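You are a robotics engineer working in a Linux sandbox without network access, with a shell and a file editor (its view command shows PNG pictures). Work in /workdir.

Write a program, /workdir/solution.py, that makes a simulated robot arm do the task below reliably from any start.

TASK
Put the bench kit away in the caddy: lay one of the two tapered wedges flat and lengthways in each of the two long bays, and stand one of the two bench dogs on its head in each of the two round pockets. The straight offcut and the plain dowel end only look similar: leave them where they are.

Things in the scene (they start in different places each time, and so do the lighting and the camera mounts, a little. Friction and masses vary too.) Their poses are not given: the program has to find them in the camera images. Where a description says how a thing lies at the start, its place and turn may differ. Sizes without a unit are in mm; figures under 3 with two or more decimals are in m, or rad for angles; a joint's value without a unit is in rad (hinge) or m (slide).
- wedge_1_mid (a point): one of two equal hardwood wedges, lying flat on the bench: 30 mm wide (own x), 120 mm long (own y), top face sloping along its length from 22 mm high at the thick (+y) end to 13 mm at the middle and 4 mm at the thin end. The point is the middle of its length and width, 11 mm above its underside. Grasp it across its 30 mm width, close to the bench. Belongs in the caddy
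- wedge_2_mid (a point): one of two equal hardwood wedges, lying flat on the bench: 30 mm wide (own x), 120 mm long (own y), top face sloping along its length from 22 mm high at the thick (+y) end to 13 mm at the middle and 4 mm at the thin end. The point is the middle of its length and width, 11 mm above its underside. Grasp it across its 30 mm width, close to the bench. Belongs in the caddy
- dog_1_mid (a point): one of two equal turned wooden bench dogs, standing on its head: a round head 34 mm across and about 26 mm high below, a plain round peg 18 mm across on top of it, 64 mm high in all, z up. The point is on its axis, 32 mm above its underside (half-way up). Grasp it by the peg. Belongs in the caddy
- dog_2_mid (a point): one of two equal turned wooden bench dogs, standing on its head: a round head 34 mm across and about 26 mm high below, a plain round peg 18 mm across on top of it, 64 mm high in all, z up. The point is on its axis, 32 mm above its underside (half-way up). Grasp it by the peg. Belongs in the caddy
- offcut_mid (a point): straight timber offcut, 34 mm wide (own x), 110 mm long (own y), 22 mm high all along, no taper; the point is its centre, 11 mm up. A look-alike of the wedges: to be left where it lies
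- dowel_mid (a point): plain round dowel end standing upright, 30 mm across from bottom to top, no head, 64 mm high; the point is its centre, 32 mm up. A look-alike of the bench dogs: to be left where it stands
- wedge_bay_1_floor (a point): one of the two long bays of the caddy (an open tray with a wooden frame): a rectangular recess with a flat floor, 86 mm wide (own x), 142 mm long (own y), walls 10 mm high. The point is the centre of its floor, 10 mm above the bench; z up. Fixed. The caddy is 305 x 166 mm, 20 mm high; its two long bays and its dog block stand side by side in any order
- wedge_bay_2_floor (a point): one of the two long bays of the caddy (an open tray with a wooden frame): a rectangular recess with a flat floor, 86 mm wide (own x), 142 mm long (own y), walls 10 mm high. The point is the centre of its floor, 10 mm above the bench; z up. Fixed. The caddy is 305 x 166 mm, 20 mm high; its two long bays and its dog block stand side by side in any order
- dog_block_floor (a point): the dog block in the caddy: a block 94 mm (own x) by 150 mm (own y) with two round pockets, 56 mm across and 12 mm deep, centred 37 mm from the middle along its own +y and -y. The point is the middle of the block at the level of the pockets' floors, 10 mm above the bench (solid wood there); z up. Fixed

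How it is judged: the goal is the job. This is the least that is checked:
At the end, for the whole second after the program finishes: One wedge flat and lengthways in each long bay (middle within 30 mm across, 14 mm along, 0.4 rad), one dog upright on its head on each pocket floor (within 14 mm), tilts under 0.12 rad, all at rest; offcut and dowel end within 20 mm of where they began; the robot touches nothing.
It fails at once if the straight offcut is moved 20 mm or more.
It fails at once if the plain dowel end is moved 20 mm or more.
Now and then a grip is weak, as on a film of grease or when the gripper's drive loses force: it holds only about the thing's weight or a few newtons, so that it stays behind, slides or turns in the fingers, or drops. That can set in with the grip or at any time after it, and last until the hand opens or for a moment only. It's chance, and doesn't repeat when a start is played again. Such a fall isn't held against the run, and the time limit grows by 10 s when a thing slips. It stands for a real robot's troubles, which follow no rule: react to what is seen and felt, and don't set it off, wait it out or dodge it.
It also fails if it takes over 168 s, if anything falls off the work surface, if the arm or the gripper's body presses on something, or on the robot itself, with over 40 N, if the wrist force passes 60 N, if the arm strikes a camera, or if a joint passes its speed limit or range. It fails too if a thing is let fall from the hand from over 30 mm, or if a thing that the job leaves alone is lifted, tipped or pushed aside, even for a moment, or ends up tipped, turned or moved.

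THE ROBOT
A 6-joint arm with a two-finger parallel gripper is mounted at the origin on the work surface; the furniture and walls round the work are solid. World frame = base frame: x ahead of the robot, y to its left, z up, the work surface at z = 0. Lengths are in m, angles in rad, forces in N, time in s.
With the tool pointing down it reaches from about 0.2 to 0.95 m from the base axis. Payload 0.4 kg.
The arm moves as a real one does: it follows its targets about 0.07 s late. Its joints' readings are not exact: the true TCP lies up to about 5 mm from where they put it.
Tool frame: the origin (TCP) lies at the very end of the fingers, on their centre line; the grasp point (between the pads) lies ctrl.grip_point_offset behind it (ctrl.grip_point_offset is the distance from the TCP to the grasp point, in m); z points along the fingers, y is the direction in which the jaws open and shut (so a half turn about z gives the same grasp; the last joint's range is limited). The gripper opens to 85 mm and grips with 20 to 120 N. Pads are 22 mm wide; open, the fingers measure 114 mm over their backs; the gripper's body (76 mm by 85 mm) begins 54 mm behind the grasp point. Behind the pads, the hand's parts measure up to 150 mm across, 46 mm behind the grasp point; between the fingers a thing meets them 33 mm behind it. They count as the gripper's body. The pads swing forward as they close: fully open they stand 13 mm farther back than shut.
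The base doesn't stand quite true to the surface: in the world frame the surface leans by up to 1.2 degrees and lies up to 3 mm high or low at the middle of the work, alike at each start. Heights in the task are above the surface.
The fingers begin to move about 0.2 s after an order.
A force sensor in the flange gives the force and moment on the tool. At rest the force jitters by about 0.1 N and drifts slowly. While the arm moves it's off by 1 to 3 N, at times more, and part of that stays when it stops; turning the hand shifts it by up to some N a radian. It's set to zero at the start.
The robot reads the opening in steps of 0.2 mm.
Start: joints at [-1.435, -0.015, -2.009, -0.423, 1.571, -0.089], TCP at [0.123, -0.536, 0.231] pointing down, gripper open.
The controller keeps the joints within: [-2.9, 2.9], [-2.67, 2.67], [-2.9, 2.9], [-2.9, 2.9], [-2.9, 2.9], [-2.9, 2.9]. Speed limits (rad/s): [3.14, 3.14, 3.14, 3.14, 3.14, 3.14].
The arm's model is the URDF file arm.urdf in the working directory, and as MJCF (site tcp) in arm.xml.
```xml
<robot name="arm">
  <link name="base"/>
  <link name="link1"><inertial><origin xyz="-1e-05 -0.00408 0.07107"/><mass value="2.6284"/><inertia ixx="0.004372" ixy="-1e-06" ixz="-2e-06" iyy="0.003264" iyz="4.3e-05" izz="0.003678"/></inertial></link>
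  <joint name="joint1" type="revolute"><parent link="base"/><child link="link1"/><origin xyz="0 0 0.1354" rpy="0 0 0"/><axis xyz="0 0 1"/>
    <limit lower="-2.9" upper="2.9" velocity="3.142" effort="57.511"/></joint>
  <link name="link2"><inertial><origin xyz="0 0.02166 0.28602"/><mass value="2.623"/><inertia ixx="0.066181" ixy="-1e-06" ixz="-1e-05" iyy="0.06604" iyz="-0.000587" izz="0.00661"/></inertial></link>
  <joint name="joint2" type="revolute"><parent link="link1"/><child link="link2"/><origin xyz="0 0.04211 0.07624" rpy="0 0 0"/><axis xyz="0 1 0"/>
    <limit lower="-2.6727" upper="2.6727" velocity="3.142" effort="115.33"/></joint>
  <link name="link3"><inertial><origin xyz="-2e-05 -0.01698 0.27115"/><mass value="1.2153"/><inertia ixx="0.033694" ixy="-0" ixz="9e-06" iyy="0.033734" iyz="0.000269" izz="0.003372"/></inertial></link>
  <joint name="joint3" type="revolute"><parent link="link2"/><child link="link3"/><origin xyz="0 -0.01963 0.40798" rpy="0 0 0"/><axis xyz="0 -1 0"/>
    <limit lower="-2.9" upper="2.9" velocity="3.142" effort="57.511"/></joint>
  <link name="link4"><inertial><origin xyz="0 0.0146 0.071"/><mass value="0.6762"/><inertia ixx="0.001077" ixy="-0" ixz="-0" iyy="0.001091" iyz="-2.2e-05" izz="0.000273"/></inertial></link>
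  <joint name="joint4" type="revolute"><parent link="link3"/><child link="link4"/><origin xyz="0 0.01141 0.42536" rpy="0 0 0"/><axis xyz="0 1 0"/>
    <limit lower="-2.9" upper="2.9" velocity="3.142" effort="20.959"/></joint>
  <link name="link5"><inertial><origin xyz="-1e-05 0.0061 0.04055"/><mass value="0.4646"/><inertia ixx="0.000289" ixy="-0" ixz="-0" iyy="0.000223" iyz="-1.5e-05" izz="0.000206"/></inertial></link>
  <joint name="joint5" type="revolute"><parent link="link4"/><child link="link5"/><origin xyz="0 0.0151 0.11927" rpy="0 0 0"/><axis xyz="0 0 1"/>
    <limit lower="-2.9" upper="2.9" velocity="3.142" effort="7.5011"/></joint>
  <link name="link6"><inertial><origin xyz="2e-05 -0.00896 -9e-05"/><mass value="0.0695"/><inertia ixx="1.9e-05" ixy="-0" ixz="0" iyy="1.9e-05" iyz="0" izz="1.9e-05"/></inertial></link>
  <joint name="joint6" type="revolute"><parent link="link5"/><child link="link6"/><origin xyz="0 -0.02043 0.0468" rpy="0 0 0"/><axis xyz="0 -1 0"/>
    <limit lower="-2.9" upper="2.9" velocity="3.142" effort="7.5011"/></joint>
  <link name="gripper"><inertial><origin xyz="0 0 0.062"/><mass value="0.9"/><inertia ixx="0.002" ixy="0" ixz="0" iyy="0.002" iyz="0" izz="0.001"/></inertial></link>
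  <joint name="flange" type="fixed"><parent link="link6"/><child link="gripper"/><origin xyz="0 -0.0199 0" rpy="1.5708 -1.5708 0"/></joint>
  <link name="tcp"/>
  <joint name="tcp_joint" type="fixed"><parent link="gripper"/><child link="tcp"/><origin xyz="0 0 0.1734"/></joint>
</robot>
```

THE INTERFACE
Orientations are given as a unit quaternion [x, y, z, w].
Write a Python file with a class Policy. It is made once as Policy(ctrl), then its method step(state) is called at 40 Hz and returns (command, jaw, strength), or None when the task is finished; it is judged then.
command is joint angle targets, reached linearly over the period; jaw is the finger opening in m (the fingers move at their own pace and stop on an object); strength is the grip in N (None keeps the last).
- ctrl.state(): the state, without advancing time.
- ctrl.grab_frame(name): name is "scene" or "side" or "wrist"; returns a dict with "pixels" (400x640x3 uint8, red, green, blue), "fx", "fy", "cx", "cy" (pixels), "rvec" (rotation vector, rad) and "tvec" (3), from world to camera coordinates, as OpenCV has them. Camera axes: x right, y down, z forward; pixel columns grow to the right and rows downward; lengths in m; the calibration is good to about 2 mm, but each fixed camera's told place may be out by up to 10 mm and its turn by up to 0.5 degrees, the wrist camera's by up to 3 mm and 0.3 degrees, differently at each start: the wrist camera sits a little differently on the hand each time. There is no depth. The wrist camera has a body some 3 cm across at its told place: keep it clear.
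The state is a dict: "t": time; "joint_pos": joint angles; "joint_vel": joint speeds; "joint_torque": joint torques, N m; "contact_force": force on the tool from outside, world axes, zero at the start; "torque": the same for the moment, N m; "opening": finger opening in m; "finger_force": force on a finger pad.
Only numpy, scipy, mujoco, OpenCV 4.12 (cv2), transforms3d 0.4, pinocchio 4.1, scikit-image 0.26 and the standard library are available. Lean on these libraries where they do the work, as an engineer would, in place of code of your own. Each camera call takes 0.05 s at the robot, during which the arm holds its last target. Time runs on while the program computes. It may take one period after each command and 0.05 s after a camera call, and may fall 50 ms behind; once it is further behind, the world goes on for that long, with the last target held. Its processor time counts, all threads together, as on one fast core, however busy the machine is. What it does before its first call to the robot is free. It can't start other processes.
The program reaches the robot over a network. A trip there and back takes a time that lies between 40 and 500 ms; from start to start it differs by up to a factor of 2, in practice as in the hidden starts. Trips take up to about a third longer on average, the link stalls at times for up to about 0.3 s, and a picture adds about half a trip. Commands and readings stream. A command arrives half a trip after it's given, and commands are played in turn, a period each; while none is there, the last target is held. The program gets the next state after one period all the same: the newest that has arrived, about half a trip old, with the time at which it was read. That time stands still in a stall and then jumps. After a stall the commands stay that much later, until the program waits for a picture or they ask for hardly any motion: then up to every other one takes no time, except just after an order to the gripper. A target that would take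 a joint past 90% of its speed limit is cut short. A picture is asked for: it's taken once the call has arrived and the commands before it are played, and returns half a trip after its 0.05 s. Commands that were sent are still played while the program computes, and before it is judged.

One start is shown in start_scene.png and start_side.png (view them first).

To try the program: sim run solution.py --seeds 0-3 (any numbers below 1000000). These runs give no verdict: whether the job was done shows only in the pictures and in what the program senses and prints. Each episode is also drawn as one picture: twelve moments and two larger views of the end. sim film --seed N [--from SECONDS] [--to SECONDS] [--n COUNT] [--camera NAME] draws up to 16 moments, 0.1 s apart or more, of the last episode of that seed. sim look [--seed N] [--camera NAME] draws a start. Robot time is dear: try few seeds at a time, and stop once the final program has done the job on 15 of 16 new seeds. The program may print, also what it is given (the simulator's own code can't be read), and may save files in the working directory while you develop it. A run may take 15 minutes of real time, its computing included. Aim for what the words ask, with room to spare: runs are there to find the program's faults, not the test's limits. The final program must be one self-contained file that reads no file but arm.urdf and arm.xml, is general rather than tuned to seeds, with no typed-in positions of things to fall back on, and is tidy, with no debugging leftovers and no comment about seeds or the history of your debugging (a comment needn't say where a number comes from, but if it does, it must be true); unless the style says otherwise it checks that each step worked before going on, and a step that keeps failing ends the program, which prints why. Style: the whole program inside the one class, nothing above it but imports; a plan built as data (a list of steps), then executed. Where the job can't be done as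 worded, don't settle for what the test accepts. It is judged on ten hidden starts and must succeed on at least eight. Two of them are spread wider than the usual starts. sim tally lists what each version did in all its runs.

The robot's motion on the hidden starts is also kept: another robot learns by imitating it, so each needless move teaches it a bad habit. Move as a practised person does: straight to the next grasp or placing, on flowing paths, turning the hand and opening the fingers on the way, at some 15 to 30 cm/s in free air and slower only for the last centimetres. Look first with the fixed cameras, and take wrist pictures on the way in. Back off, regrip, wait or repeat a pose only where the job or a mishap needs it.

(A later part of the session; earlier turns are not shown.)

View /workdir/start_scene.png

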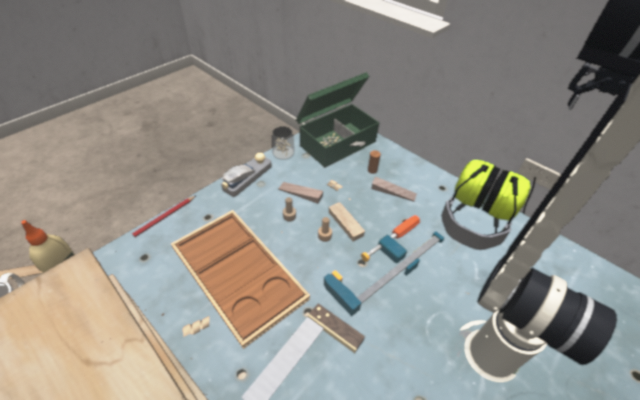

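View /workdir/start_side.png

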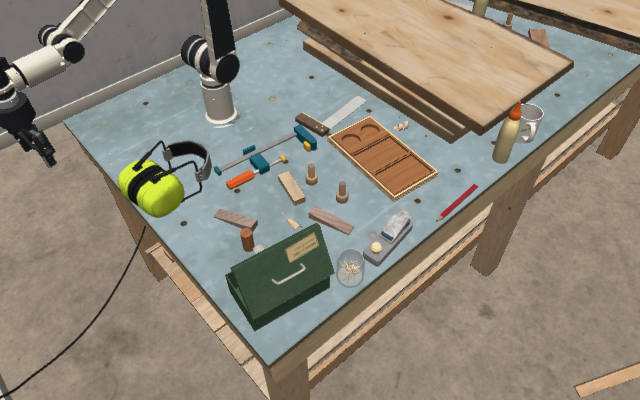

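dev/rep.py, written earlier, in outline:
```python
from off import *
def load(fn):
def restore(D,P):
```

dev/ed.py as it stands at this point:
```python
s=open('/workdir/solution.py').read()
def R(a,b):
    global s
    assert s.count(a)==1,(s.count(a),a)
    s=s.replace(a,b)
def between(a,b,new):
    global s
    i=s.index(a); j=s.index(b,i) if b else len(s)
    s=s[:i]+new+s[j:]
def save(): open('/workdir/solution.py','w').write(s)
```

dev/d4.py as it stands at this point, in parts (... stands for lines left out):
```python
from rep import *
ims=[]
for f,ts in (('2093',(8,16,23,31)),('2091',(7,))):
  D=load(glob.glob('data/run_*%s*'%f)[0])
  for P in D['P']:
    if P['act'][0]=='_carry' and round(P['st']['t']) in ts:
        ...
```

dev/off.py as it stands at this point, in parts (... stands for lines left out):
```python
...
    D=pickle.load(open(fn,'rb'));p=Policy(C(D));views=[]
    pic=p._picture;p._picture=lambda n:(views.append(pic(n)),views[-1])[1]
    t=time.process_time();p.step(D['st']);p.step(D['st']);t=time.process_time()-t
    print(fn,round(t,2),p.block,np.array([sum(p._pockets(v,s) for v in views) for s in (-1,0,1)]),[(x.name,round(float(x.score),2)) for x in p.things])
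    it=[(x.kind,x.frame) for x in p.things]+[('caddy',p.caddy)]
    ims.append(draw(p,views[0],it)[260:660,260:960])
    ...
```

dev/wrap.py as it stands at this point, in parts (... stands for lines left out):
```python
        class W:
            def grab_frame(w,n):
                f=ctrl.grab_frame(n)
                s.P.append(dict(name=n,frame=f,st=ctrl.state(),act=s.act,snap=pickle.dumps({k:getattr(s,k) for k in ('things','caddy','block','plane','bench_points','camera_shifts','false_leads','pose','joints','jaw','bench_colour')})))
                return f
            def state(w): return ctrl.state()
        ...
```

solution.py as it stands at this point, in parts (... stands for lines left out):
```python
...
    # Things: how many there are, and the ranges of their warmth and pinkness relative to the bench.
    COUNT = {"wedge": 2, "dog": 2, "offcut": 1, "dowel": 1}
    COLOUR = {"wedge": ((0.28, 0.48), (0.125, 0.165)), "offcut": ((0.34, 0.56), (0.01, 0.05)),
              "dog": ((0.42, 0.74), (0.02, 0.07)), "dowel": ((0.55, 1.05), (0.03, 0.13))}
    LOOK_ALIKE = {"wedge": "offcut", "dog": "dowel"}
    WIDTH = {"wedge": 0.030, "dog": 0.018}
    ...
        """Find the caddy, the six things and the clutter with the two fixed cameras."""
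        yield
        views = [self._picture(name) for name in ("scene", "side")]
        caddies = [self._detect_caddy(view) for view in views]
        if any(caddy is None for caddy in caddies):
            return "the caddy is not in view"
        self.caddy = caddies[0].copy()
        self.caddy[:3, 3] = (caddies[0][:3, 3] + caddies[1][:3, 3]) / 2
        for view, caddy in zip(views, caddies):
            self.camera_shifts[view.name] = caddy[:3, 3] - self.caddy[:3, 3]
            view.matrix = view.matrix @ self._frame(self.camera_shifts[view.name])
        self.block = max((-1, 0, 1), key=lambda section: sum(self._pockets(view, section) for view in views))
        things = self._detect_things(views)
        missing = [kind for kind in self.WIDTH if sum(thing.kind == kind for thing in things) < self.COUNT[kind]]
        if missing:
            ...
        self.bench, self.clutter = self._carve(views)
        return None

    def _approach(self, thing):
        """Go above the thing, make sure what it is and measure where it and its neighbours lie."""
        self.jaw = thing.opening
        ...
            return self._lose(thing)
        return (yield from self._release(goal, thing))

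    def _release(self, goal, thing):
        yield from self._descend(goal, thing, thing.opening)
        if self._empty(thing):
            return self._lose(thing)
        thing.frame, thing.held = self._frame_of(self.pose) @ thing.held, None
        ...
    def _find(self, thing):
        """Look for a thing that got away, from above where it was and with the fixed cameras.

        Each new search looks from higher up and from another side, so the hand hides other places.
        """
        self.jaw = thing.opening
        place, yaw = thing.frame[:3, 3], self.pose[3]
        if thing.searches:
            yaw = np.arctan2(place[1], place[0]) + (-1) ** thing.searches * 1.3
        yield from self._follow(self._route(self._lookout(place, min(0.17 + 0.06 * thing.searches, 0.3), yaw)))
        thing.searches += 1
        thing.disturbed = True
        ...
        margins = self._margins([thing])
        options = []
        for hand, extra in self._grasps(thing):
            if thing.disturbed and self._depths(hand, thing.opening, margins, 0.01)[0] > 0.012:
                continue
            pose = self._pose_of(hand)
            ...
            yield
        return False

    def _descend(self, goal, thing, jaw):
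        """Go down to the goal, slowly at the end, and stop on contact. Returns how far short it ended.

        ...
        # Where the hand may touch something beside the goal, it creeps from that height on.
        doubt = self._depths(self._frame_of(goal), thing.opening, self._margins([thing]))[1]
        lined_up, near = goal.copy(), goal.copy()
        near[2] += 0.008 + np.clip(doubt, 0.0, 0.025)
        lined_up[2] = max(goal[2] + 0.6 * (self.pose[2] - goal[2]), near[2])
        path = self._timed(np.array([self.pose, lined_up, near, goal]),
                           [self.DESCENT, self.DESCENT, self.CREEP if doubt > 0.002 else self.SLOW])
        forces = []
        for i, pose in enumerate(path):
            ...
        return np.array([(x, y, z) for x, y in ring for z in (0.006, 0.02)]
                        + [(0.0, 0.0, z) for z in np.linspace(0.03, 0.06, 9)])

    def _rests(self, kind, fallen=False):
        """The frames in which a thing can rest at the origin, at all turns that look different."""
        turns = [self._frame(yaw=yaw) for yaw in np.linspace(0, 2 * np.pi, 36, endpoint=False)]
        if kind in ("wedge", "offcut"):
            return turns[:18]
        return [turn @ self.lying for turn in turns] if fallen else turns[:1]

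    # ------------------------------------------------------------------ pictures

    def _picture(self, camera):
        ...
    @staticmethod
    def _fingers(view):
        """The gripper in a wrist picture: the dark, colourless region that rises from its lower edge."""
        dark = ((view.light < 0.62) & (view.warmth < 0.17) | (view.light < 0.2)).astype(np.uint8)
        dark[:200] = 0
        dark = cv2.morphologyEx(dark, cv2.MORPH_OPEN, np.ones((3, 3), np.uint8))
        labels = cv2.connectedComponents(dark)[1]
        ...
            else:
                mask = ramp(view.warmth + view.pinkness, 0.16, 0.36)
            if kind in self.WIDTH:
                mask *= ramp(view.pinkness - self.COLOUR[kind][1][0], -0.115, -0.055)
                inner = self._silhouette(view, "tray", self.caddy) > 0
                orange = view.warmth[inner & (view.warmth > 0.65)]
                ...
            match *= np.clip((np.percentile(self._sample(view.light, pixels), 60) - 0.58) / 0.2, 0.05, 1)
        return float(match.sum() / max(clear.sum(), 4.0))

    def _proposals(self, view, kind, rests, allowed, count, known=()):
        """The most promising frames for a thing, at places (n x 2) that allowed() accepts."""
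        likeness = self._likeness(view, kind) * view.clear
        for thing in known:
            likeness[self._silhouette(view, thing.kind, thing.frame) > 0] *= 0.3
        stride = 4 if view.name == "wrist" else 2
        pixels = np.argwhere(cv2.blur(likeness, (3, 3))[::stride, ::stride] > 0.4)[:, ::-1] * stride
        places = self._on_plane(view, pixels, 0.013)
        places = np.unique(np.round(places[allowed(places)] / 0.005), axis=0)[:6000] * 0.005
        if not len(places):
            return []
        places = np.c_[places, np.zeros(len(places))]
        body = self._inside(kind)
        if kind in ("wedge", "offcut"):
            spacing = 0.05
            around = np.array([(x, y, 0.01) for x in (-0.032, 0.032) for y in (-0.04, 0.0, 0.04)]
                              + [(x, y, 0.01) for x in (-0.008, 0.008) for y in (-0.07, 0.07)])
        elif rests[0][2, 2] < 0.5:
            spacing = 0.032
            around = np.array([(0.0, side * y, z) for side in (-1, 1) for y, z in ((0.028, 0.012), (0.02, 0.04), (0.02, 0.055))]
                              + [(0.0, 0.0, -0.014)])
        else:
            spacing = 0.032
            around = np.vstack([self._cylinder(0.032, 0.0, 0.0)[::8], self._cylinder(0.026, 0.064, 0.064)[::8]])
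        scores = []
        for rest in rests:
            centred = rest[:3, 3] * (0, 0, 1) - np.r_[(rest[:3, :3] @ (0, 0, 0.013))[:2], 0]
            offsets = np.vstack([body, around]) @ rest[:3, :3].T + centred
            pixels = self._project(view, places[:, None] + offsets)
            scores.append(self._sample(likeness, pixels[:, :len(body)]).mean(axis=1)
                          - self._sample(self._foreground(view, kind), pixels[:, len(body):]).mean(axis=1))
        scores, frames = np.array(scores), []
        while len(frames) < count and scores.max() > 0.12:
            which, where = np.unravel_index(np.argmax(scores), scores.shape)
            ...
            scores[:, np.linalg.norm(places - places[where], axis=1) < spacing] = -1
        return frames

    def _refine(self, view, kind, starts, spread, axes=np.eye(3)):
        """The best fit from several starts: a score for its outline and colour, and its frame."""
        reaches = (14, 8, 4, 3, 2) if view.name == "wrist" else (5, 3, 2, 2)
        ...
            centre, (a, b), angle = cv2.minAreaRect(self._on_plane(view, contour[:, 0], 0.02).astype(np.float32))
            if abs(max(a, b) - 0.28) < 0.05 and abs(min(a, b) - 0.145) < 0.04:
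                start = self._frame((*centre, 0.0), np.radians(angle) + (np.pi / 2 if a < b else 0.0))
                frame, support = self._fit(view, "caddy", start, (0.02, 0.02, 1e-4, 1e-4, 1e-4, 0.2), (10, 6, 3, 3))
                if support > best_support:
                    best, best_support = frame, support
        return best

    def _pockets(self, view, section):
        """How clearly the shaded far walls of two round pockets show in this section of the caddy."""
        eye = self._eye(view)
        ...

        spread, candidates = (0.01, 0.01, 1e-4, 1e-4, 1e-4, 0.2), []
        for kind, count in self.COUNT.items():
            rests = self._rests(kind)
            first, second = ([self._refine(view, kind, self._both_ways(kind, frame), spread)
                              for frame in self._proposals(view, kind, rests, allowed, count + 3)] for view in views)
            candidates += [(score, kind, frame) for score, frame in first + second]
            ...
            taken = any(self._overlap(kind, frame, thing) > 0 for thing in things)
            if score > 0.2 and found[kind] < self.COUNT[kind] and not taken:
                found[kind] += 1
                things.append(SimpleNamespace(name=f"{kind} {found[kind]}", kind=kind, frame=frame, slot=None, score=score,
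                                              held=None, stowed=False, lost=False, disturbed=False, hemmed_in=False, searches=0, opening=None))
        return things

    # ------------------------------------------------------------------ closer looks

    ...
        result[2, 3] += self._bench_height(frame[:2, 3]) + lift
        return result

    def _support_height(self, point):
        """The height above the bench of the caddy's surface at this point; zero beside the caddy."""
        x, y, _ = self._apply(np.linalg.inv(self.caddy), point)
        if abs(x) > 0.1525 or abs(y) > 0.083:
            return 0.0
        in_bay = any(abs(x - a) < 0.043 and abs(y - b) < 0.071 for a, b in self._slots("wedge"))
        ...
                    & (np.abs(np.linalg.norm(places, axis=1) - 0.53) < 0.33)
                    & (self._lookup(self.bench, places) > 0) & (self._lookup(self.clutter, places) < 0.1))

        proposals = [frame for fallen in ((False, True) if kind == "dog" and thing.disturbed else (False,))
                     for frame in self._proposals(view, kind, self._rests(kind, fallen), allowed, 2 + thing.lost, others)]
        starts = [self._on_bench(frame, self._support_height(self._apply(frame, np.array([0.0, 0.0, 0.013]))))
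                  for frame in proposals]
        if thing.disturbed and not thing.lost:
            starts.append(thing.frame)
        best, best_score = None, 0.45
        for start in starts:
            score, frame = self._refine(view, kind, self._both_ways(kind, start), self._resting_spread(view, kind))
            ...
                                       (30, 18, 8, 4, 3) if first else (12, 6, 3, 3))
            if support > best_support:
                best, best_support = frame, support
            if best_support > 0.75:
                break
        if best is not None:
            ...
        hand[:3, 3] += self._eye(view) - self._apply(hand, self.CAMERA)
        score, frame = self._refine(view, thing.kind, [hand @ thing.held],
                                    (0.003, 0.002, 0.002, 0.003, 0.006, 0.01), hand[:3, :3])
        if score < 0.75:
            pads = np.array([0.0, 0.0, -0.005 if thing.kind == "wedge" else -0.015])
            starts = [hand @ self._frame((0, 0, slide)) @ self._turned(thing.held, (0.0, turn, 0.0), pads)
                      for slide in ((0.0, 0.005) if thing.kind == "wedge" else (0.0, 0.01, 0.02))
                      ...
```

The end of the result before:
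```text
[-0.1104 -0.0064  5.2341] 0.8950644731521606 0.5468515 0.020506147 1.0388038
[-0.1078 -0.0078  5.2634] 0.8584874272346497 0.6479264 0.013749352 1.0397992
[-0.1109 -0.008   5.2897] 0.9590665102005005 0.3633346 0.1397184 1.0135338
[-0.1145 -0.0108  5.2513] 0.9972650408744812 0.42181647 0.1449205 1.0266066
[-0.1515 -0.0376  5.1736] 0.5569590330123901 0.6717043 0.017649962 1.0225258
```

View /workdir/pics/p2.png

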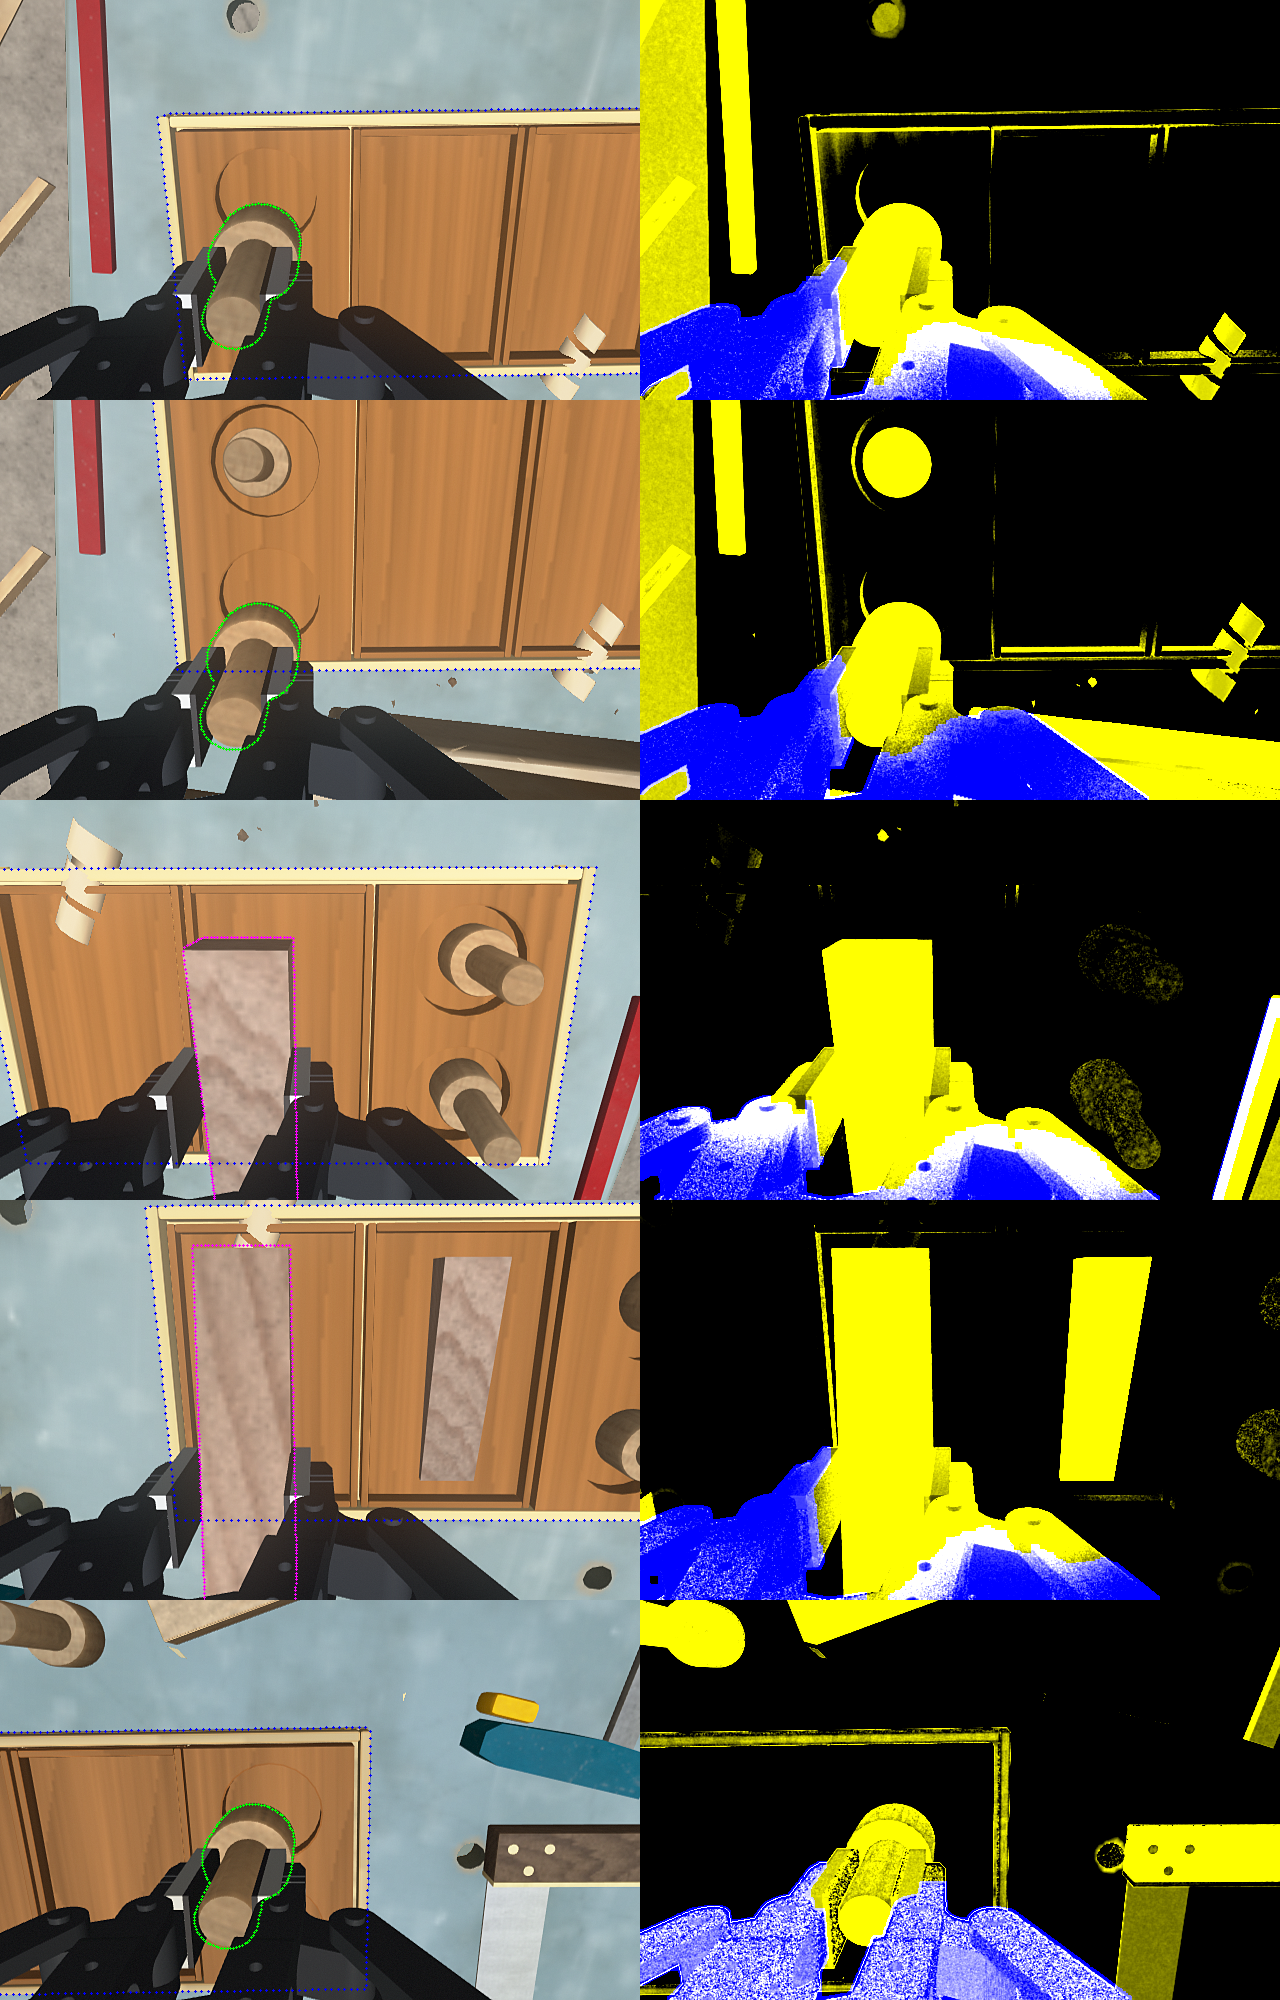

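```bash
cd /workdir; python3 - <<'E'
import sys,glob; sys.path.insert(0,'dev')
from rep import *
out=[]
for fn in sorted(glob.glob('data/run_*')+glob.glob('old/run_17992207*')):
    D=load(fn)
    for e in D['E']:
        if e[0] in('_grip','_set_down'):
            L=[l for l in D['L'] if l[3]==e[:2] and e[2]<=l[0]['t']<=e[3]];z=L[-1][1][2]
            f=[l[0]['contact_force'][2] for l in L if l[1][2]>z+.003]
            if f: out.append(max(f[i]-np.median(f[:i+1]) for i in range(len(f))))
print(len(out),np.sort(out)[-10:])
E
sed -n 55,130p solution.py
```

```text
81 [1.8602 1.8744 1.8751 1.9129 1.9189 1.9453 1.965  2.0598 2.0858 2.2401]
    def __init__(self, ctrl):
        self.ctrl = ctrl
        self.model = mujoco.MjModel.from_xml_path("arm.xml")
        self.data = mujoco.MjData(self.model)
        self.shapes = {
            "wedge": [self._block(0.030, 0.120, 0.004, 0.022)],
            "offcut": [self._block(0.034, 0.110, 0.022, 0.022)],
            "dog": [np.vstack([self._cylinder(0.014, 0.0, 0.0), self._cylinder(0.0168, 0.003, 0.0232)]),
                    self._cylinder(0.009, 0.0232, 0.064)],
            "dowel": [self._cylinder(0.015, 0.0, 0.064)],
            "caddy": [self._block(0.305, 0.166, 0.0185, 0.0185)],
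            "tray": [self._block(0.27, 0.13, 0.0, 0.0) + (0.0, 0.0, 0.015)],
        }
        self.lying = self._frame((0, 0, 0.021), pitch=np.pi / 2 + 0.19)  # a dog on its head's rim and peg's end
        self.bench_colour = self.bench = None
        self.bench_points, self.camera_shifts, self.false_leads = {}, {}, []
        self.plane = np.zeros(3)
        self.things, self.caddy, self.block, self.clutter = [], None, None, None
        self.state = self.joints = self.pose = self.jaw = None
        self.routine = self._work()

    def step(self, state):
        self.state = state
        try:
            next(self.routine)
        except StopIteration:
            return None
        return self.joints.copy(), self.jaw, self.STRENGTH

    # ------------------------------------------------------------------ plan and execution

    def _work(self):
        self.joints = np.array(self.state["joint_pos"])
        self.pose = self._pose_of(self._forward(self.joints))
        self.jaw = float(self.state["opening"])
        failures = Counter()
        plan = [(self._survey, None)]
        while plan:
            action, thing = plan.pop(0)
            fault = yield from action(thing)
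            if fault:
                name = action.__name__.strip("_") + (f" ({thing.name})" if thing else "")
                failures[name] += 1
                if failures[name] >= self.TRIES:
                    print(f"Giving up: {name} keeps failing: {fault}")
                    return
                print(f"{name} failed: {fault}")
                plan = self._plan() if self.things else [(self._survey, None)]
            elif action in (self._survey, self._find, self._move_aside):
                plan = self._plan()
        print("The kit is in the caddy.")

    def _plan(self):
        """The steps that are left, from what is known now."""
        lost = [thing for thing in self.things if thing.lost]
        if lost:
            return [(self._find, thing) for thing in lost]
        self._assign_slots()
        waiting = [thing for thing in self.things if thing.kind in self.WIDTH and not thing.stowed]
        for thing in waiting:
            self._size_up(thing)
        plan, gone, hand = [], [], self.pose[:2]
        while waiting:
            def cost(thing):
                place = thing.frame[:2, 3]
                detour = np.linalg.norm(place - hand) - np.linalg.norm(place - self._slot(thing.slot)[:2, 3])
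                hindrance = self._crowding(thing, gone) - self._crowding(thing, gone + waiting)
                return detour + hindrance - 2.0 * thing.disturbed
            thing = min(waiting, key=cost)
            waiting = [other for other in waiting if other is not thing]
            gone.append(thing)
            hand = self._slot(thing.slot)[:2, 3]
            plan += [(self._approach, thing), (self._grip, thing)]
            if thing.hemmed_in:
                return plan + [(self._move_aside, thing)]
            plan += [(self._carry, thing), (self._set_down, thing)]
```

```bash
cd /workdir; python3 - <<'E'
import sys,re; sys.path.insert(0,'dev')
from ed import *
R('"dog": ((0.42, 0.74), (0.02, 0.07))','"dog": ((0.42, 0.74), (0.0, 0.07))')
R("self.COLOUR[kind][1][0], -0.115, -0.055)","self.COLOUR[kind][1][0], -0.11, -0.055)")
R('''        self.lying = self._frame((0, 0, 0.021), pitch=np.pi / 2 + 0.19)  # a dog on its head's rim and peg's end
''','''        # A fallen dog rests on its peg's end, with its head on the same level or propped on something.
        self.lying = self._frame((0, 0, 0.021), pitch=1.76)
        self.propped = self._frame((0, 0, 0.044), pitch=2.2)
''')
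between("    def _rests(","    # ------------------------------------------------------------------ pictures",'''    def _rests(self, kind, fallen=False):
        """Groups of frames in which a thing can rest at the origin, at all turns that look different."""
        turns = [self._frame(yaw=yaw) for yaw in np.linspace(0, 2 * np.pi, 36, endpoint=False)]
        if kind in ("wedge", "offcut"):
            return [turns[:18]]
        return [turns[:1]] + [[turn @ rest for turn in turns] for rest in (self.lying, self.propped) if fallen]

''')
R("rests = self._rests(kind)\n","rests = self._rests(kind)[0]\n")
R('''        proposals = [frame for fallen in ((False, True) if kind == "dog" and thing.disturbed else (False,))
                     for frame in self._proposals(view, kind, self._rests(kind, fallen), allowed, 2 + thing.lost, others)]
        starts = [self._on_bench(frame, self._support_height(self._apply(frame, np.array([0.0, 0.0, 0.013]))))
                  for frame in proposals]
        if thing.disturbed and not thing.lost:
            starts.append(thing.frame)
''','''        starts = [thing.frame] if thing.disturbed and not thing.lost else []
        for rests in self._rests(kind, thing.disturbed):
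            starts += [self._on_bench(frame, self._support_height(kind, frame))
                       for frame in self._proposals(view, kind, rests, allowed, 2 + thing.lost, others)]
''')
R('''    def _support_height(self, point):
        """The height above the bench of the caddy's surface at this point; zero beside the caddy."""
        x, y, _ = self._apply(np.linalg.inv(self.caddy), point)
''','''    def _support_height(self, kind, frame):
        """The height above the bench of the caddy's surface under a thing; zero beside the caddy."""
        corners = self._apply(frame, np.vstack(self.shapes[kind]))
        foot = corners[corners[:, 2] < corners[:, 2].min() + 0.001].mean(axis=0)
        x, y, _ = self._apply(np.linalg.inv(self.caddy), foot)
''')
between("    def _proposals(","    def _refine(",'''    def _proposals(self, view, kind, rests, allowed, count, known=()):
        """The most promising frames for a thing: its colour within, and no wood just around it.

        allowed() tells which places (n x 2) are worth trying; the known things are played down.
        """
        likeness = self._likeness(view, kind) * view.clear
        for thing in known:
            likeness[self._silhouette(view, thing.kind, thing.frame) > 0] *= 0.3
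        core = np.array([0.0, 0.0, 0.013])
        stride = 4 if view.name == "wrist" else 2
        pixels = np.argwhere(cv2.blur(likeness, (3, 3))[::stride, ::stride] > 0.4)[:, ::-1] * stride
        places = self._on_plane(view, pixels, self._apply(rests[0], core)[2])
        places = np.unique(np.round(places[allowed(places)] / 0.005), axis=0) * 0.005
        if not len(places):
            return []
        places = np.c_[places, np.zeros(len(places))]
        body, around = self._inside(kind), self._around(kind, rests[0][2, 2] < 0.5)
        centred = [self._frame(self._apply(rest, core) * (-1, -1, 0)) @ rest for rest in rests]
        scores = []
        for rest in centred:
            pixels = self._project(view, places[:, None] + self._apply(rest, np.vstack([body, around])))
            scores.append(self._sample(likeness, pixels[:, :len(body)]).mean(axis=1)
                          - self._sample(self._foreground(view, kind), pixels[:, len(body):]).mean(axis=1))
        scores, frames = np.array(scores), []
        spacing = 0.05 if kind in ("wedge", "offcut") else 0.032
        while len(frames) < count and scores.max() > 0.12:
            which, where = np.unravel_index(np.argmax(scores), scores.shape)
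            frames.append(self._frame(places[where]) @ centred[which])
            scores[:, np.linalg.norm(places - places[where], axis=1) < spacing] = -1
        return frames

''')
R('''    def _rests(''','''    def _around(self, kind, fallen):
        """Points just clear of a thing's body."""
        if kind in ("wedge", "offcut"):
            return np.array([(x, y, 0.01) for x in (-0.032, 0.032) for y in (-0.04, 0.0, 0.04)]
                            + [(x, y, 0.01) for x in (-0.008, 0.008) for y in (-0.07, 0.07)])
        if fallen:
            flank = ((0.028, 0.012), (0.02, 0.04), (0.02, 0.055))
            return np.array([(0.0, side * y, z) for side in (-1, 1) for y, z in flank] + [(0.0, 0.0, -0.014)])
        return np.vstack([self._cylinder(0.032, 0.0, 0.0)[::8], self._cylinder(0.026, 0.064, 0.064)[::8]])

    def _rests(''')
R('''        dark = ((view.light < 0.62) & (view.warmth < 0.17) | (view.light < 0.2)).astype(np.uint8)
''','''        tint = view.pixels[..., 0] - view.pixels[..., 2]
        dark = ((view.light < 0.62) & (tint < 18)).astype(np.uint8)
''')
# survey fallbacks
between("        caddies = [self._detect_caddy","        self.caddy = caddies[0].copy()",'''        caddies = [self._detect_caddy(view) for view in views]
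        seen = [caddy for caddy in caddies if caddy is not None]
        if not seen:
            return "the caddy is not in view"
        caddies = [self._fit_caddy(view, seen[0])[0] if caddy is None else caddy for view, caddy in zip(views, caddies)]
''')
between("        things = self._detect_things(views)","    def _approach(",'''        self.things = self._detect_things(views)
        if not self.things:
            return "there is nothing on the bench"
        self.bench, self.clutter = self._carve(views)
        self.work_centre = np.mean([thing.frame[:3, 3] for thing in self.things], axis=0)
        for kind in self.WIDTH:
            for number in range(sum(thing.kind == kind for thing in self.things), self.COUNT[kind]):
                self.things.append(self._thing(kind, number + 1, self._frame(self.work_centre), lost=True))
        return None

    def _thing(self, kind, number, frame, lost=False):
        """The record of one thing. held is its frame in the hand; a disturbed thing may lie in any way."""
        return SimpleNamespace(name=f"{kind} {number}", kind=kind, frame=frame, slot=None, held=None,
                               opening=self.OPENING.get(kind), stowed=False, disturbed=False, hemmed_in=False,
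                               lost=lost, searches=0)

''')
between("                things.append(SimpleNamespace(","        return things\n","                things.append(self._thing(kind, found[kind], frame))\n")
R("frame, support = self._fit(view, \"caddy\", start, (0.02, 0.02, 1e-4, 1e-4, 1e-4, 0.2), (10, 6, 3, 3))","frame, support = self._fit_caddy(view, start)")
R('''    def _pockets(''','''    def _fit_caddy(self, view, start):
        return self._fit(view, "caddy", start, (0.02, 0.02, 1e-4, 1e-4, 1e-4, 0.2), (10, 6, 3, 3))

    def _pockets(''')
R("self.bench_colour = self.bench = None","self.bench_colour = self.bench = self.work_centre = None")
R('''        Each new search looks from higher up and from another side, so the hand hides other places.
''','''        Each new search looks from higher up and from another side, so the hand hides other places;
        after two it looks over the middle of the work.
''')
R('''        place, yaw = thing.frame[:3, 3], self.pose[3]
''','''        place, yaw = thing.frame[:3, 3] if thing.searches < 2 else self.work_centre, self.pose[3]
''')
R("min(0.17 + 0.06 * thing.searches, 0.3)","min(0.15 + 0.08 * thing.searches, 0.3)")
R('''        yield from self._descend(goal, thing, thing.opening)
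        if self._empty''','''        if (yield from self._descend(goal, thing, thing.opening)) > 0.015 and not self._empty(thing):
            yield from self._descend(goal, thing, thing.opening, creep=True)
        if self._empty''')
R('''    def _release(self, goal, thing):
''','''    def _release(self, goal, thing):
        """Go down and let go. A touch well above the goal is felt for a second time before it is believed."""
''')
R("def _descend(self, goal, thing, jaw):","def _descend(self, goal, thing, jaw, creep=False):")
R('''        near[2] += 0.008 + np.clip(doubt, 0.0, 0.025)
''','''        near[2] = self.pose[2] if creep else goal[2] + 0.008 + np.clip(doubt, 0.0, 0.025)
''')
R("self.CREEP if doubt > 0.002 else","self.CREEP if creep or doubt > 0.002 else")
R("margins, 0.01)[0] > 0.012:","margins, 0.01)[0] > 0.025:")
R("        if score < 0.75:\n            pads","        if score < 0.7:\n            pads")
R("            if best_support > 0.75:","            if best_support > 0.7:")
R("        self._size_up(thing)\n        plan","        self._size_up(thing)\n        plan") if False else None
save()
E
sed -i "s/round(float(x.score),2)/x.frame[:2,3].round(2).tolist()/" dev/off.py; sed -i "s/'false_leads'/'false_leads','work_centre'/" dev/wrap.py
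awk 'length>120{print FILENAME": "FNR": "length}' solution.py; python3 dev/off.py | cut -c1-10,50-
python3 - <<'E'
import sys,glob; sys.path.insert(0,'dev')
from rep import *
go(sorted(glob.glob('old/run_17992207*')+glob.glob('old/*1657*')),lambda P:P['act'][0]=='_find' and P['name']=='wrist')
go(glob.glob('data/run_*209[13]*'),lambda P:P['act'][0]!='_find')
E
```

```text
data/cap0_] [('dog 1', [0.46, -0.12]), ('dog 2', [0.57, -0.04]), ('wedge 1', [0.34, -0.29]), ('offcut 1', [0.42, -0.02]), ('wedge 2', [0.65, 0.03]), ('dowel 1', [0.58, 0.06])]
data/cap1_1] [('dog 1', [0.51, 0.06]), ('wedge 1', [0.43, 0.01]), ('wedge 2', [0.35, -0.31]), ('dog 2', [0.48, -0.27]), ('dowel 1', [0.63, 0.04]), ('offcut 1', [0.61, -0.07])]
data/cap2_7] [('dog 1', [0.43, -0.17]), ('wedge 1', [0.49, 0.0]), ('offcut 1', [0.56, 0.05]), ('wedge 2', [0.46, -0.29]), ('dowel 1', [0.46, 0.11]), ('dog 2', [0.49, -0.1])]
data/cap3_4] [('dog 1', [0.65, 0.15]), ('wedge 1', [0.45, -0.09]), ('wedge 2', [0.38, -0.26]), ('dowel 1', [0.5, 0.04]), ('offcut 1', [0.44, -0.17]), ('dog 2', [0.61, -0.09])]
data/cap4_61] [('wedge 1', [0.45, -0.04]), ('dog 1', [0.47, -0.17]), ('offcut 1', [0.6, 0.03]), ('dowel 1', [0.39, -0.13]), ('wedge 2', [0.37, -0.36]), ('dog 2', [0.54, -0.08])]
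data/cap5_7] [('dog 1', [0.49, 0.05]), ('dog 2', [0.57, 0.05]), ('wedge 1', [0.4, -0.26]), ('dowel 1', [0.4, 0.03]), ('wedge 2', [0.51, -0.23]), ('offcut 1', [0.45, -0.11])]
data/cap6_9] [('dog 1', [0.61, 0.08]), ('wedge 1', [0.39, -0.23]), ('offcut 1', [0.43, -0.35]), ('dog 2', [0.55, -0.04]), ('dowel 1', [0.45, 0.06]), ('wedge 2', [0.55, -0.1])]
data/cap7_8] [('wedge 1', [0.46, -0.01]), ('wedge 2', [0.39, -0.3]), ('offcut 1', [0.35, -0.21]), ('dog 1', [0.57, 0.03]), ('dog 2', [0.52, 0.05]), ('dowel 1', [0.64, -0.07])]
data/cap8_6 ] [('dog 1', [0.38, -0.29]), ('offcut 1', [0.47, 0.04]), ('wedge 1', [0.48, -0.29]), ('wedge 2', [0.49, -0.11]), ('dog 2', [0.57, 0.08]), ('dowel 1', [0.63, 0.06])]
data/cap9_3] [('wedge 1', [0.53, 0.11]), ('wedge 2', [0.44, -0.03]), ('dog 1', [0.52, -0.06]), ('offcut 1', [0.45, -0.15]), ('dowel 1', [0.62, -0.07]), ('dog 2', [0.48, -0.33])]
data/cap1066] [('dog 1', [0.33, -0.28]), ('wedge 1', [0.41, -0.29]), ('offcut 1', [0.62, -0.02]), ('dog 2', [0.48, 0.09]), ('wedge 2', [0.55, -0.09]), ('dowel 1', [0.4, 0.08])]
data/cap118] [('wedge 1', [0.36, -0.32]), ('wedge 2', [0.44, -0.04]), ('offcut 1', [0.56, 0.06]), ('dog 1', [0.52, -0.05]), ('dowel 1', [0.47, -0.18]), ('dog 2', [0.62, -0.1])]
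data/cap1284 ] [('wedge 1', [0.42, -0.09]), ('dog 1', [0.6, -0.01]), ('wedge 2', [0.45, 0.09]), ('dog 2', [0.44, -0.34]), ('offcut 1', [0.42, -0.21]), ('dowel 1', [0.61, -0.1])]
data/cap1321] [('wedge 1', [0.46, -0.04]), ('offcut 1', [0.58, 0.08]), ('dowel 1', [0.45, -0.32]), ('dog 1', [0.52, -0.19]), ('dog 2', [0.65, -0.02]), ('wedge 2', [0.57, -0.1])]
old/run_1799220336_1657.pkl cpu [('_approach', 0.54), ('_approach', 0.23), ('_approach', 0.15), ('_approach', 0.28), ('_find', 0.46), ('_approach', 0.13), ('_approach', 0.14), ('_approach', 0.13), ('_approach', 0.13)]
  7.3 _find wedge 2 wrist [0.96, 0.08] at [ 0.3804 -0.031  -0.0038] d [-0.0242 -0.0039] n [-0.   -0.01  1.  ]
 19.1 _find dog 2 wrist [0.97, 0.49] at [ 0.536  -0.0588 -0.0023] d [-0.0061 -0.0073] n [-0.   -0.01  1.  ]
 23.8 _find dog 2 wrist [0.41, 0.52, 0.08, 0.14, 0.01, 0.8, 0.28] at [0.6112 0.0831 0.0208] d [ 0.0327 -0.0173] n [ 0.97  0.13 -0.18]
 39.1 _find dog 2 wrist [0.33, 0.29, 0.17, 0.23, 0.1, 0.19, 0.8, 0.26] at [0.6181 0.0825 0.0212] d [ 0.0016 -0.0005] n [ 0.97  0.14 -0.18]
 41.3 _find dog 2 wrist [0.46, 0.42, 0.36, 0.17, 0.19, 0.28, 0.35, 0.81, 0.34] at [0.6133 0.082  0.0209] d [-0.0031 -0.0011] n [ 0.97  0.13 -0.18]
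 43.9 _find dog 2 wrist [0.36, 0.36, 0.11, 0.2, 0.17, 0.23, 0.77, 0.87, 0.29] at [0.6168 0.0825 0.0193] d [0.0042 0.0006] n [ 0.98  0.13 -0.11]
 46.0 _find dog 2 wrist [0.33, 0.34, 0.14, 0.23, 0.09, 0.14, 0.81, 0.28] at [0.6179 0.0824 0.0214] d [ 0.0003 -0.0003] n [ 0.97  0.14 -0.18]
 48.0 _find dog 2 wrist [0.3, 0.33, 0.13, 0.22, 0.12, 0.18, 0.8, 0.25] at [0.618  0.0826 0.0213] d [0.001  0.0003] n [ 0.97  0.13 -0.18]
old/run_1799220765_1978.pkl cpu [('_approach', 0.65), ('_approach', 0.14), ('_set_down', 0.09), ('_approach', 0.11), ('_set_down', 0.14), ('_find', 0.1)]
  8.7 _find wedge 2 wrist [0.98, 0.11] at [0.4765 0.1448 0.0013] d [-0.0111 -0.0191] n [-0. -0.  1.]
 28.5 _find wedge 1 wrist [0.95, 0.12] at [0.4779 0.0913 0.0005] d [-0.007 -0.03 ] n [-0.   -0.01  1.  ]
 42.1 _find dog 2 wrist [0.46, 0.59, 0.22, 0.1, 0.2, 0.15, 0.21, 0.9, 0.29] at [0.3628 0.2555 0.0252] d [-0.0721  0.0014] n [-0.88  0.44 -0.18]
 56.3 _find dog 2 wrist [0.78, 0.0] at [0.4322 0.2704 0.0139] d [0.0033 0.0019] n [-0.   -0.02  1.  ]
old/run_1799220765_1979.pkl cpu [('_approach', 0.61), ('_approach', 0.14), ('_set_down', 0.12), ('_approach', 0.18), ('_grip', 0.11), ('_set_down', 0.13), ('_set_down', 0.13)]
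  7.4 _find wedge 1 wrist [0.89, 0.08] at [ 0.3999 -0.1676  0.0035] d [-0.0107 -0.0324] n [-0.   -0.01  1.  ]
 20.8 _find dog 2 wrist [0.43, 0.45, 0.08, 0.22, 0.12, 0.24, 0.72, 0.92, 0.0] at [0.5308 0.2759 0.0296] d [-0.0055 -0.0031] n [ 0.97 -0.21  0.13]
 42.2 _find wedge 2 wrist [0.98, 0.11] at [ 0.5827  0.0551 -0.0012] d [-0.0014 -0.0055] n [-0.   -0.01  1.  ]
 53.0 _find dog 1 wrist [0.93, 0.33] at [ 0.5121  0.1341 -0.0005] d [-0.0028 -0.0369] n [-0.   -0.01  1.  ]
old/run_1799220765_1982.pkl cpu [('_approach', 0.64), ('_approach', 0.13), ('_find', 0.43), ('_find', 0.43), ('_find', 0.37), ('_find', 0.44), ('_find', 0.35)]
  7.7 _find wedge 2 wrist [0.97, 0.09] at [ 0.3996  0.0771 -0.0022] d [-0.0122  0.0195] n [-0.   -0.01  1.  ]
 20.2 _find dog 2 wrist [0.14, 0.18, 0.23, 0.31, 0.11, 0.15, 0.02, 0.29, 0.62, 0.13, 0.12, 0.14, 0.56, 0.62, 0.13, 0.13, 0.15, 0.15, 0.17] at [0.6788 0.2689 0.0474] d [ 0.0517 -0.0079] n [ 0.81  0.02 -0.59]
 22.0 _find dog 2 wrist [0.28, 0.38, 0.12, 0.14, 0.04, 0.36, 0.66, 0.09, 0.14, 0.19, 0.09, 0.14, 0.64, 0.65, 0.08, 0.23, 0.26, 0.0] at [0.6807 0.2668 0.0469] d [ 0.0536 -0.01  ] n [ 0.81  0.02 -0.58]
 25.0 _find dog 2 wrist [0.36, 0.41, 0.01, 0.03, 0.41, 0.67, 0.11, 0.09, 0.21, 0.08, 0.08, 0.65, 0.66, 0.11, 0.07, 0.13, 0.2] at [0.6843 0.2713 0.0468] d [ 0.0572 -0.0055] n [ 0.81  0.02 -0.59]
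 28.0 _find dog 2 wrist [0.29, 0.44, 0.08, 0.1, 0.23, 0.34, 0.41, 0.68, 0.08, 0.1, 0.17, 0.12, 0.22, 0.67, 0.67, 0.09, 0.16, 0.19, 0.19, 0.25] at [0.6808 0.2665 0.0467] d [ 0.0537 -0.0103] n [ 0.81  0.02 -0.58]
 31.0 _find dog 2 wrist [0.37, 0.39, 0.02, 0.0, 0.39, 0.66, 0.11, 0.01, 0.09, 0.12, 0.63, 0.64, 0.11, 0.06, 0.13, 0.18] at [0.6842 0.2712 0.0467] d [ 0.0571 -0.0056] n [ 0.81  0.02 -0.58]
data/run_1799220881_2091.pkl cpu [('_approach', 0.65), ('_set_down', 0.13), ('_approach', 0.1), ('_approach', 0.1), ('_set_down', 0.13)]
  3.2 _approach dog 1 wrist [0.8, 0.25] at [ 0.3792 -0.2858 -0.0023] d [-0.0044  0.0074] n [-0. -0.  1.]
  7.2 _carry dog 1 caddy [-0.0063  0.0099  0.0035] [0.97] held [-0.0007  0.0011  0.0015] [ 0. -0.  0.] [0.76]
  8.8 _set_down dog 1 | True [ 2.  0. -3.] [0.67]
 10.8 _approach wedge 2 wrist [0.83, 0.08] at [ 0.4804 -0.0968 -0.001 ] d [-0.0052  0.0102] n [-0.   -0.01  1.  ]
 15.7 _approach wedge 2 wrist [0.86, 0.1] at [ 0.478  -0.0974 -0.0012] d [0.0005 0.0003] n [-0.   -0.01  1.  ]
 20.2 _approach wedge 2 wrist [0.87, 0.07] at [ 0.4753 -0.0977 -0.0012] d [0.0006 0.0003] n [-0.   -0.01  1.  ]
 23.8 _carry wedge 2 caddy [-0.      0.0006 -0.0001] [0.91] held [-0.0005  0.0006  0.0008] [ 0. -0.  0.] [0.93]
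 25.4 _set_down wedge 2 | True [ 0. -1. -0.] [0.95]
 27.1 _approach dog 2 wrist [0.94, 0.26] at [0.5594 0.0895 0.0016] d [-0.0057  0.0086] n [-0.   -0.01  1.  ]
 30.2 _carry dog 2 caddy [ 0.     -0.0009 -0.0001] [0.79] held [ 0.0003  0.0016 -0.0005] [-0.  0.  0.] [0.94]
 31.9 _set_down dog 2 | True [ 1.  0. -3.] [0.79]
 34.5 _approach wedge 1 wrist [0.95, 0.06] at [ 0.4715 -0.2766 -0.003 ] d [0.0007 0.0002] n [-0.01 -0.01  1.  ]
 38.6 _carry wedge 1 caddy [-0.0003  0.0005 -0.0006] [0.91] held [-0.0003  0.0006  0.0008] [ 0. -0.  0.] [0.95]
 40.3 _set_down wedge 1 | True [ 0. -1. -1.] [0.96]
 41.7 _inspect  caddy [ 0.     -0.0001  0.0005] [0.97] | True [ 2.  0. -1.] [0.79] | True [-0. -1. -0.] [0.98] | True [-0. -1.  0.] [0.98] | True [ 1. -1. -1.] [0.91]
data/run_1799220918_2134.pkl cpu [('_approach', 0.71)]
  3.0 _approach dog 1 wrist [0.79, 0.26] at [ 0.3308 -0.2898 -0.002 ] d [ 0.0026 -0.0097] n [0.01 0.   1.  ]
  7.5 _carry dog 1 caddy [-0.0003 -0.0116 -0.0005] [0.91] held [-0.0002 -0.      0.0028] [ 0. -0. -0.] [0.92]
  9.1 _set_down dog 1 | True [-2. -0.  0.] [0.78]
 10.7 _approach dog 2 wrist [0.9, 0.31] at [ 0.4775  0.08   -0.0004] d [ 0.0015 -0.0083] n [-0. -0.  1.]
 14.1 _carry dog 2 caddy [0.0008 0.0006 0.002 ] [0.92] held [ 0.0001 -0.0001  0.0004] [ 0.  0. -0.] [0.95]
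 15.8 _set_down dog 2 | True [-0.  0. -1.] [0.77]
 18.8 _approach wedge 1 wrist [0.97, 0.13] at [ 0.4192 -0.3023 -0.0053] d [ 0.0025 -0.002 ] n [ 0. -0.  1.]
 23.4 _approach wedge 1 wrist [0.95, 0.09] at [ 0.4173 -0.3015 -0.0054] d [0.0005 0.0003] n [ 0.   -0.01  1.  ]
 27.9 _carry wedge 1 caddy [-0.0002 -0.      0.0007] [0.88] held [ 0.0005 -0.0003  0.0008] [-0. -0.  0.] [0.94]
 29.6 _set_down wedge 1 | True [-0.  0. -1.] [0.97]
 31.8 _approach wedge 2 wrist [0.86, 0.26] at [ 0.5508 -0.0992 -0.0021] d [ 0.0037 -0.0091] n [-0.   -0.01  1.  ]
 36.8 _carry wedge 2 caddy [-0.0005 -0.      0.0002] [0.85] held [ 0.0006 -0.0002 -0.0004] [-0.  0.  0.] [0.96]
 38.5 _set_down wedge 2 | True [-0. -0.  0.] [0.97]
 40.0 _inspect  caddy [ 0.0005 -0.0003 -0.0012] [0.95] | True [-2.  1. -1.] [0.92] | True [-0.  1.  0.] [0.98] | True [-1.  1. -0.] [0.83] | True [0. 1. 1.] [0.95]
data/run_1799220919_2137.pkl cpu [('_approach', 0.74)]
  3.0 _approach wedge 1 wrist [0.96, 0.1] at [ 0.3526 -0.3125 -0.0058] d [-0.0032  0.004 ] n [-0. -0.  1.]
  7.5 _carry wedge 1 caddy [0.0011 0.0063 0.0019] [0.92] held [-0.      0.0028 -0.0003] [-0.  0.  0.] [0.89]
  9.1 _set_down wedge 1 | True [-1. -0. -0.] [0.88]
 11.2 _approach dog 1 wrist [0.95, 0.31] at [ 0.5219 -0.0461 -0.0022] d [0.0002 0.0056] n [-0.   -0.01  1.  ]
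 14.8 _carry dog 1 caddy [-0.     -0.0003  0.0004] [0.9] held [-0.0005  0.0032 -0.0003] [-0.  0.  0.] [0.94]
 16.4 _set_down dog 1 | True [-1. -0. -1.] [0.81]
 18.6 _approach wedge 2 wrist [0.84, 0.02] at [ 0.4442 -0.0333 -0.0031] d [0.001  0.0006] n [-0.01 -0.01  1.  ]
 22.1 _carry wedge 2 caddy [-0.0003  0.0003 -0.0001] [0.86] held [-0.0004  0.0029 -0.0011] [-0.  0.  0.] [0.91]
 23.7 _set_down wedge 2 | True [-1.  0.  0.] [0.91]
 25.8 _approach dog 2 wrist [0.96, 0.31] at [ 0.6205 -0.0999 -0.0022] d [ 0.001  -0.0001] n [-0.   -0.01  1.  ]
 29.3 _carry dog 2 caddy [ 0.     -0.0003 -0.0002] [0.98] held [-0.0005  0.0028 -0.0007] [0. 0. 0.] [0.95]
 30.9 _set_down dog 2 | True [-1. -0. -1.] [0.88]
 32.2 _inspect  caddy [-0.0001 -0.0001 -0.0002] [0.96] | True [-0. -0. -0.] [0.93] | True [-0.  0.  0.] [0.93] | True [-1.  0. -1.] [0.89] | True [-1. -0. -2.] [0.93]
data/run_1799220881_2093.pkl cpu [('_approach', 0.65), ('_set_down', 0.13), ('_set_down', 0.12), ('_set_down', 0.1), ('_set_down', 0.12)]
  3.2 _approach dog 2 wrist [0.9, 0.2] at [ 0.4716 -0.3305 -0.0017] d [-0.008   0.0003] n [-0. -0.  1.]
  7.8 _carry dog 2 caddy [ 0.0022 -0.0013  0.0043] [0.89] held [-0.0006  0.0036  0.0008] [-0. -0. -0.] [0.87]
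  9.5 _set_down dog 2 | True [ 2.  1. -1.] [0.87]
 11.8 _approach dog 1 wrist [0.94, 0.29] at [ 0.52   -0.0682  0.0008] d [ 0.0018 -0.0038] n [-0.   -0.01  1.  ]
 15.8 _carry dog 1 caddy [0.0003 0.0004 0.0001] [0.84] held [0.0001 0.0035 0.0003] [ 0.  0. -0.] [0.87]
 17.5 _set_down dog 1 | True [ 1.  1. -0.] [0.83]
 19.7 _approach wedge 1 wrist [0.98, 0.12] at [0.5315 0.1051 0.0015] d [ 0.0058 -0.0041] n [-0.   -0.01  1.  ]
 23.0 _carry wedge 1 caddy [0.0065 0.0007 0.0005] [0.84] held [ 0.0002  0.0028 -0.0012] [-0.  0.  0.] [0.95]
 24.8 _set_down wedge 1 | True [ 1. -1.  0.] [0.98]
 27.1 _approach wedge 2 wrist [0.99, 0.09] at [ 0.4486 -0.035  -0.0006] d [0.0058 0.0011] n [-0.   -0.01  1.  ]
 30.7 _carry wedge 2 caddy [-0.0002 -0.0001  0.0006] [0.84] held [0.0006 0.0026 0.0007] [-0.   -0.01 -0.  ] [0.49, 0.95]
 32.4 _set_down wedge 2 | True [ 0. -0. -2.] [0.84]
 33.9 _inspect  caddy [-0.0002 -0.0001 -0.0009] [0.93] | True [ 1. -1. -0.] [0.98] | True [ 1. -1. -1.] [0.89] | True [ 1.  2. -1.] [0.9] | True [ 1.  1. -1.] [0.88]
```

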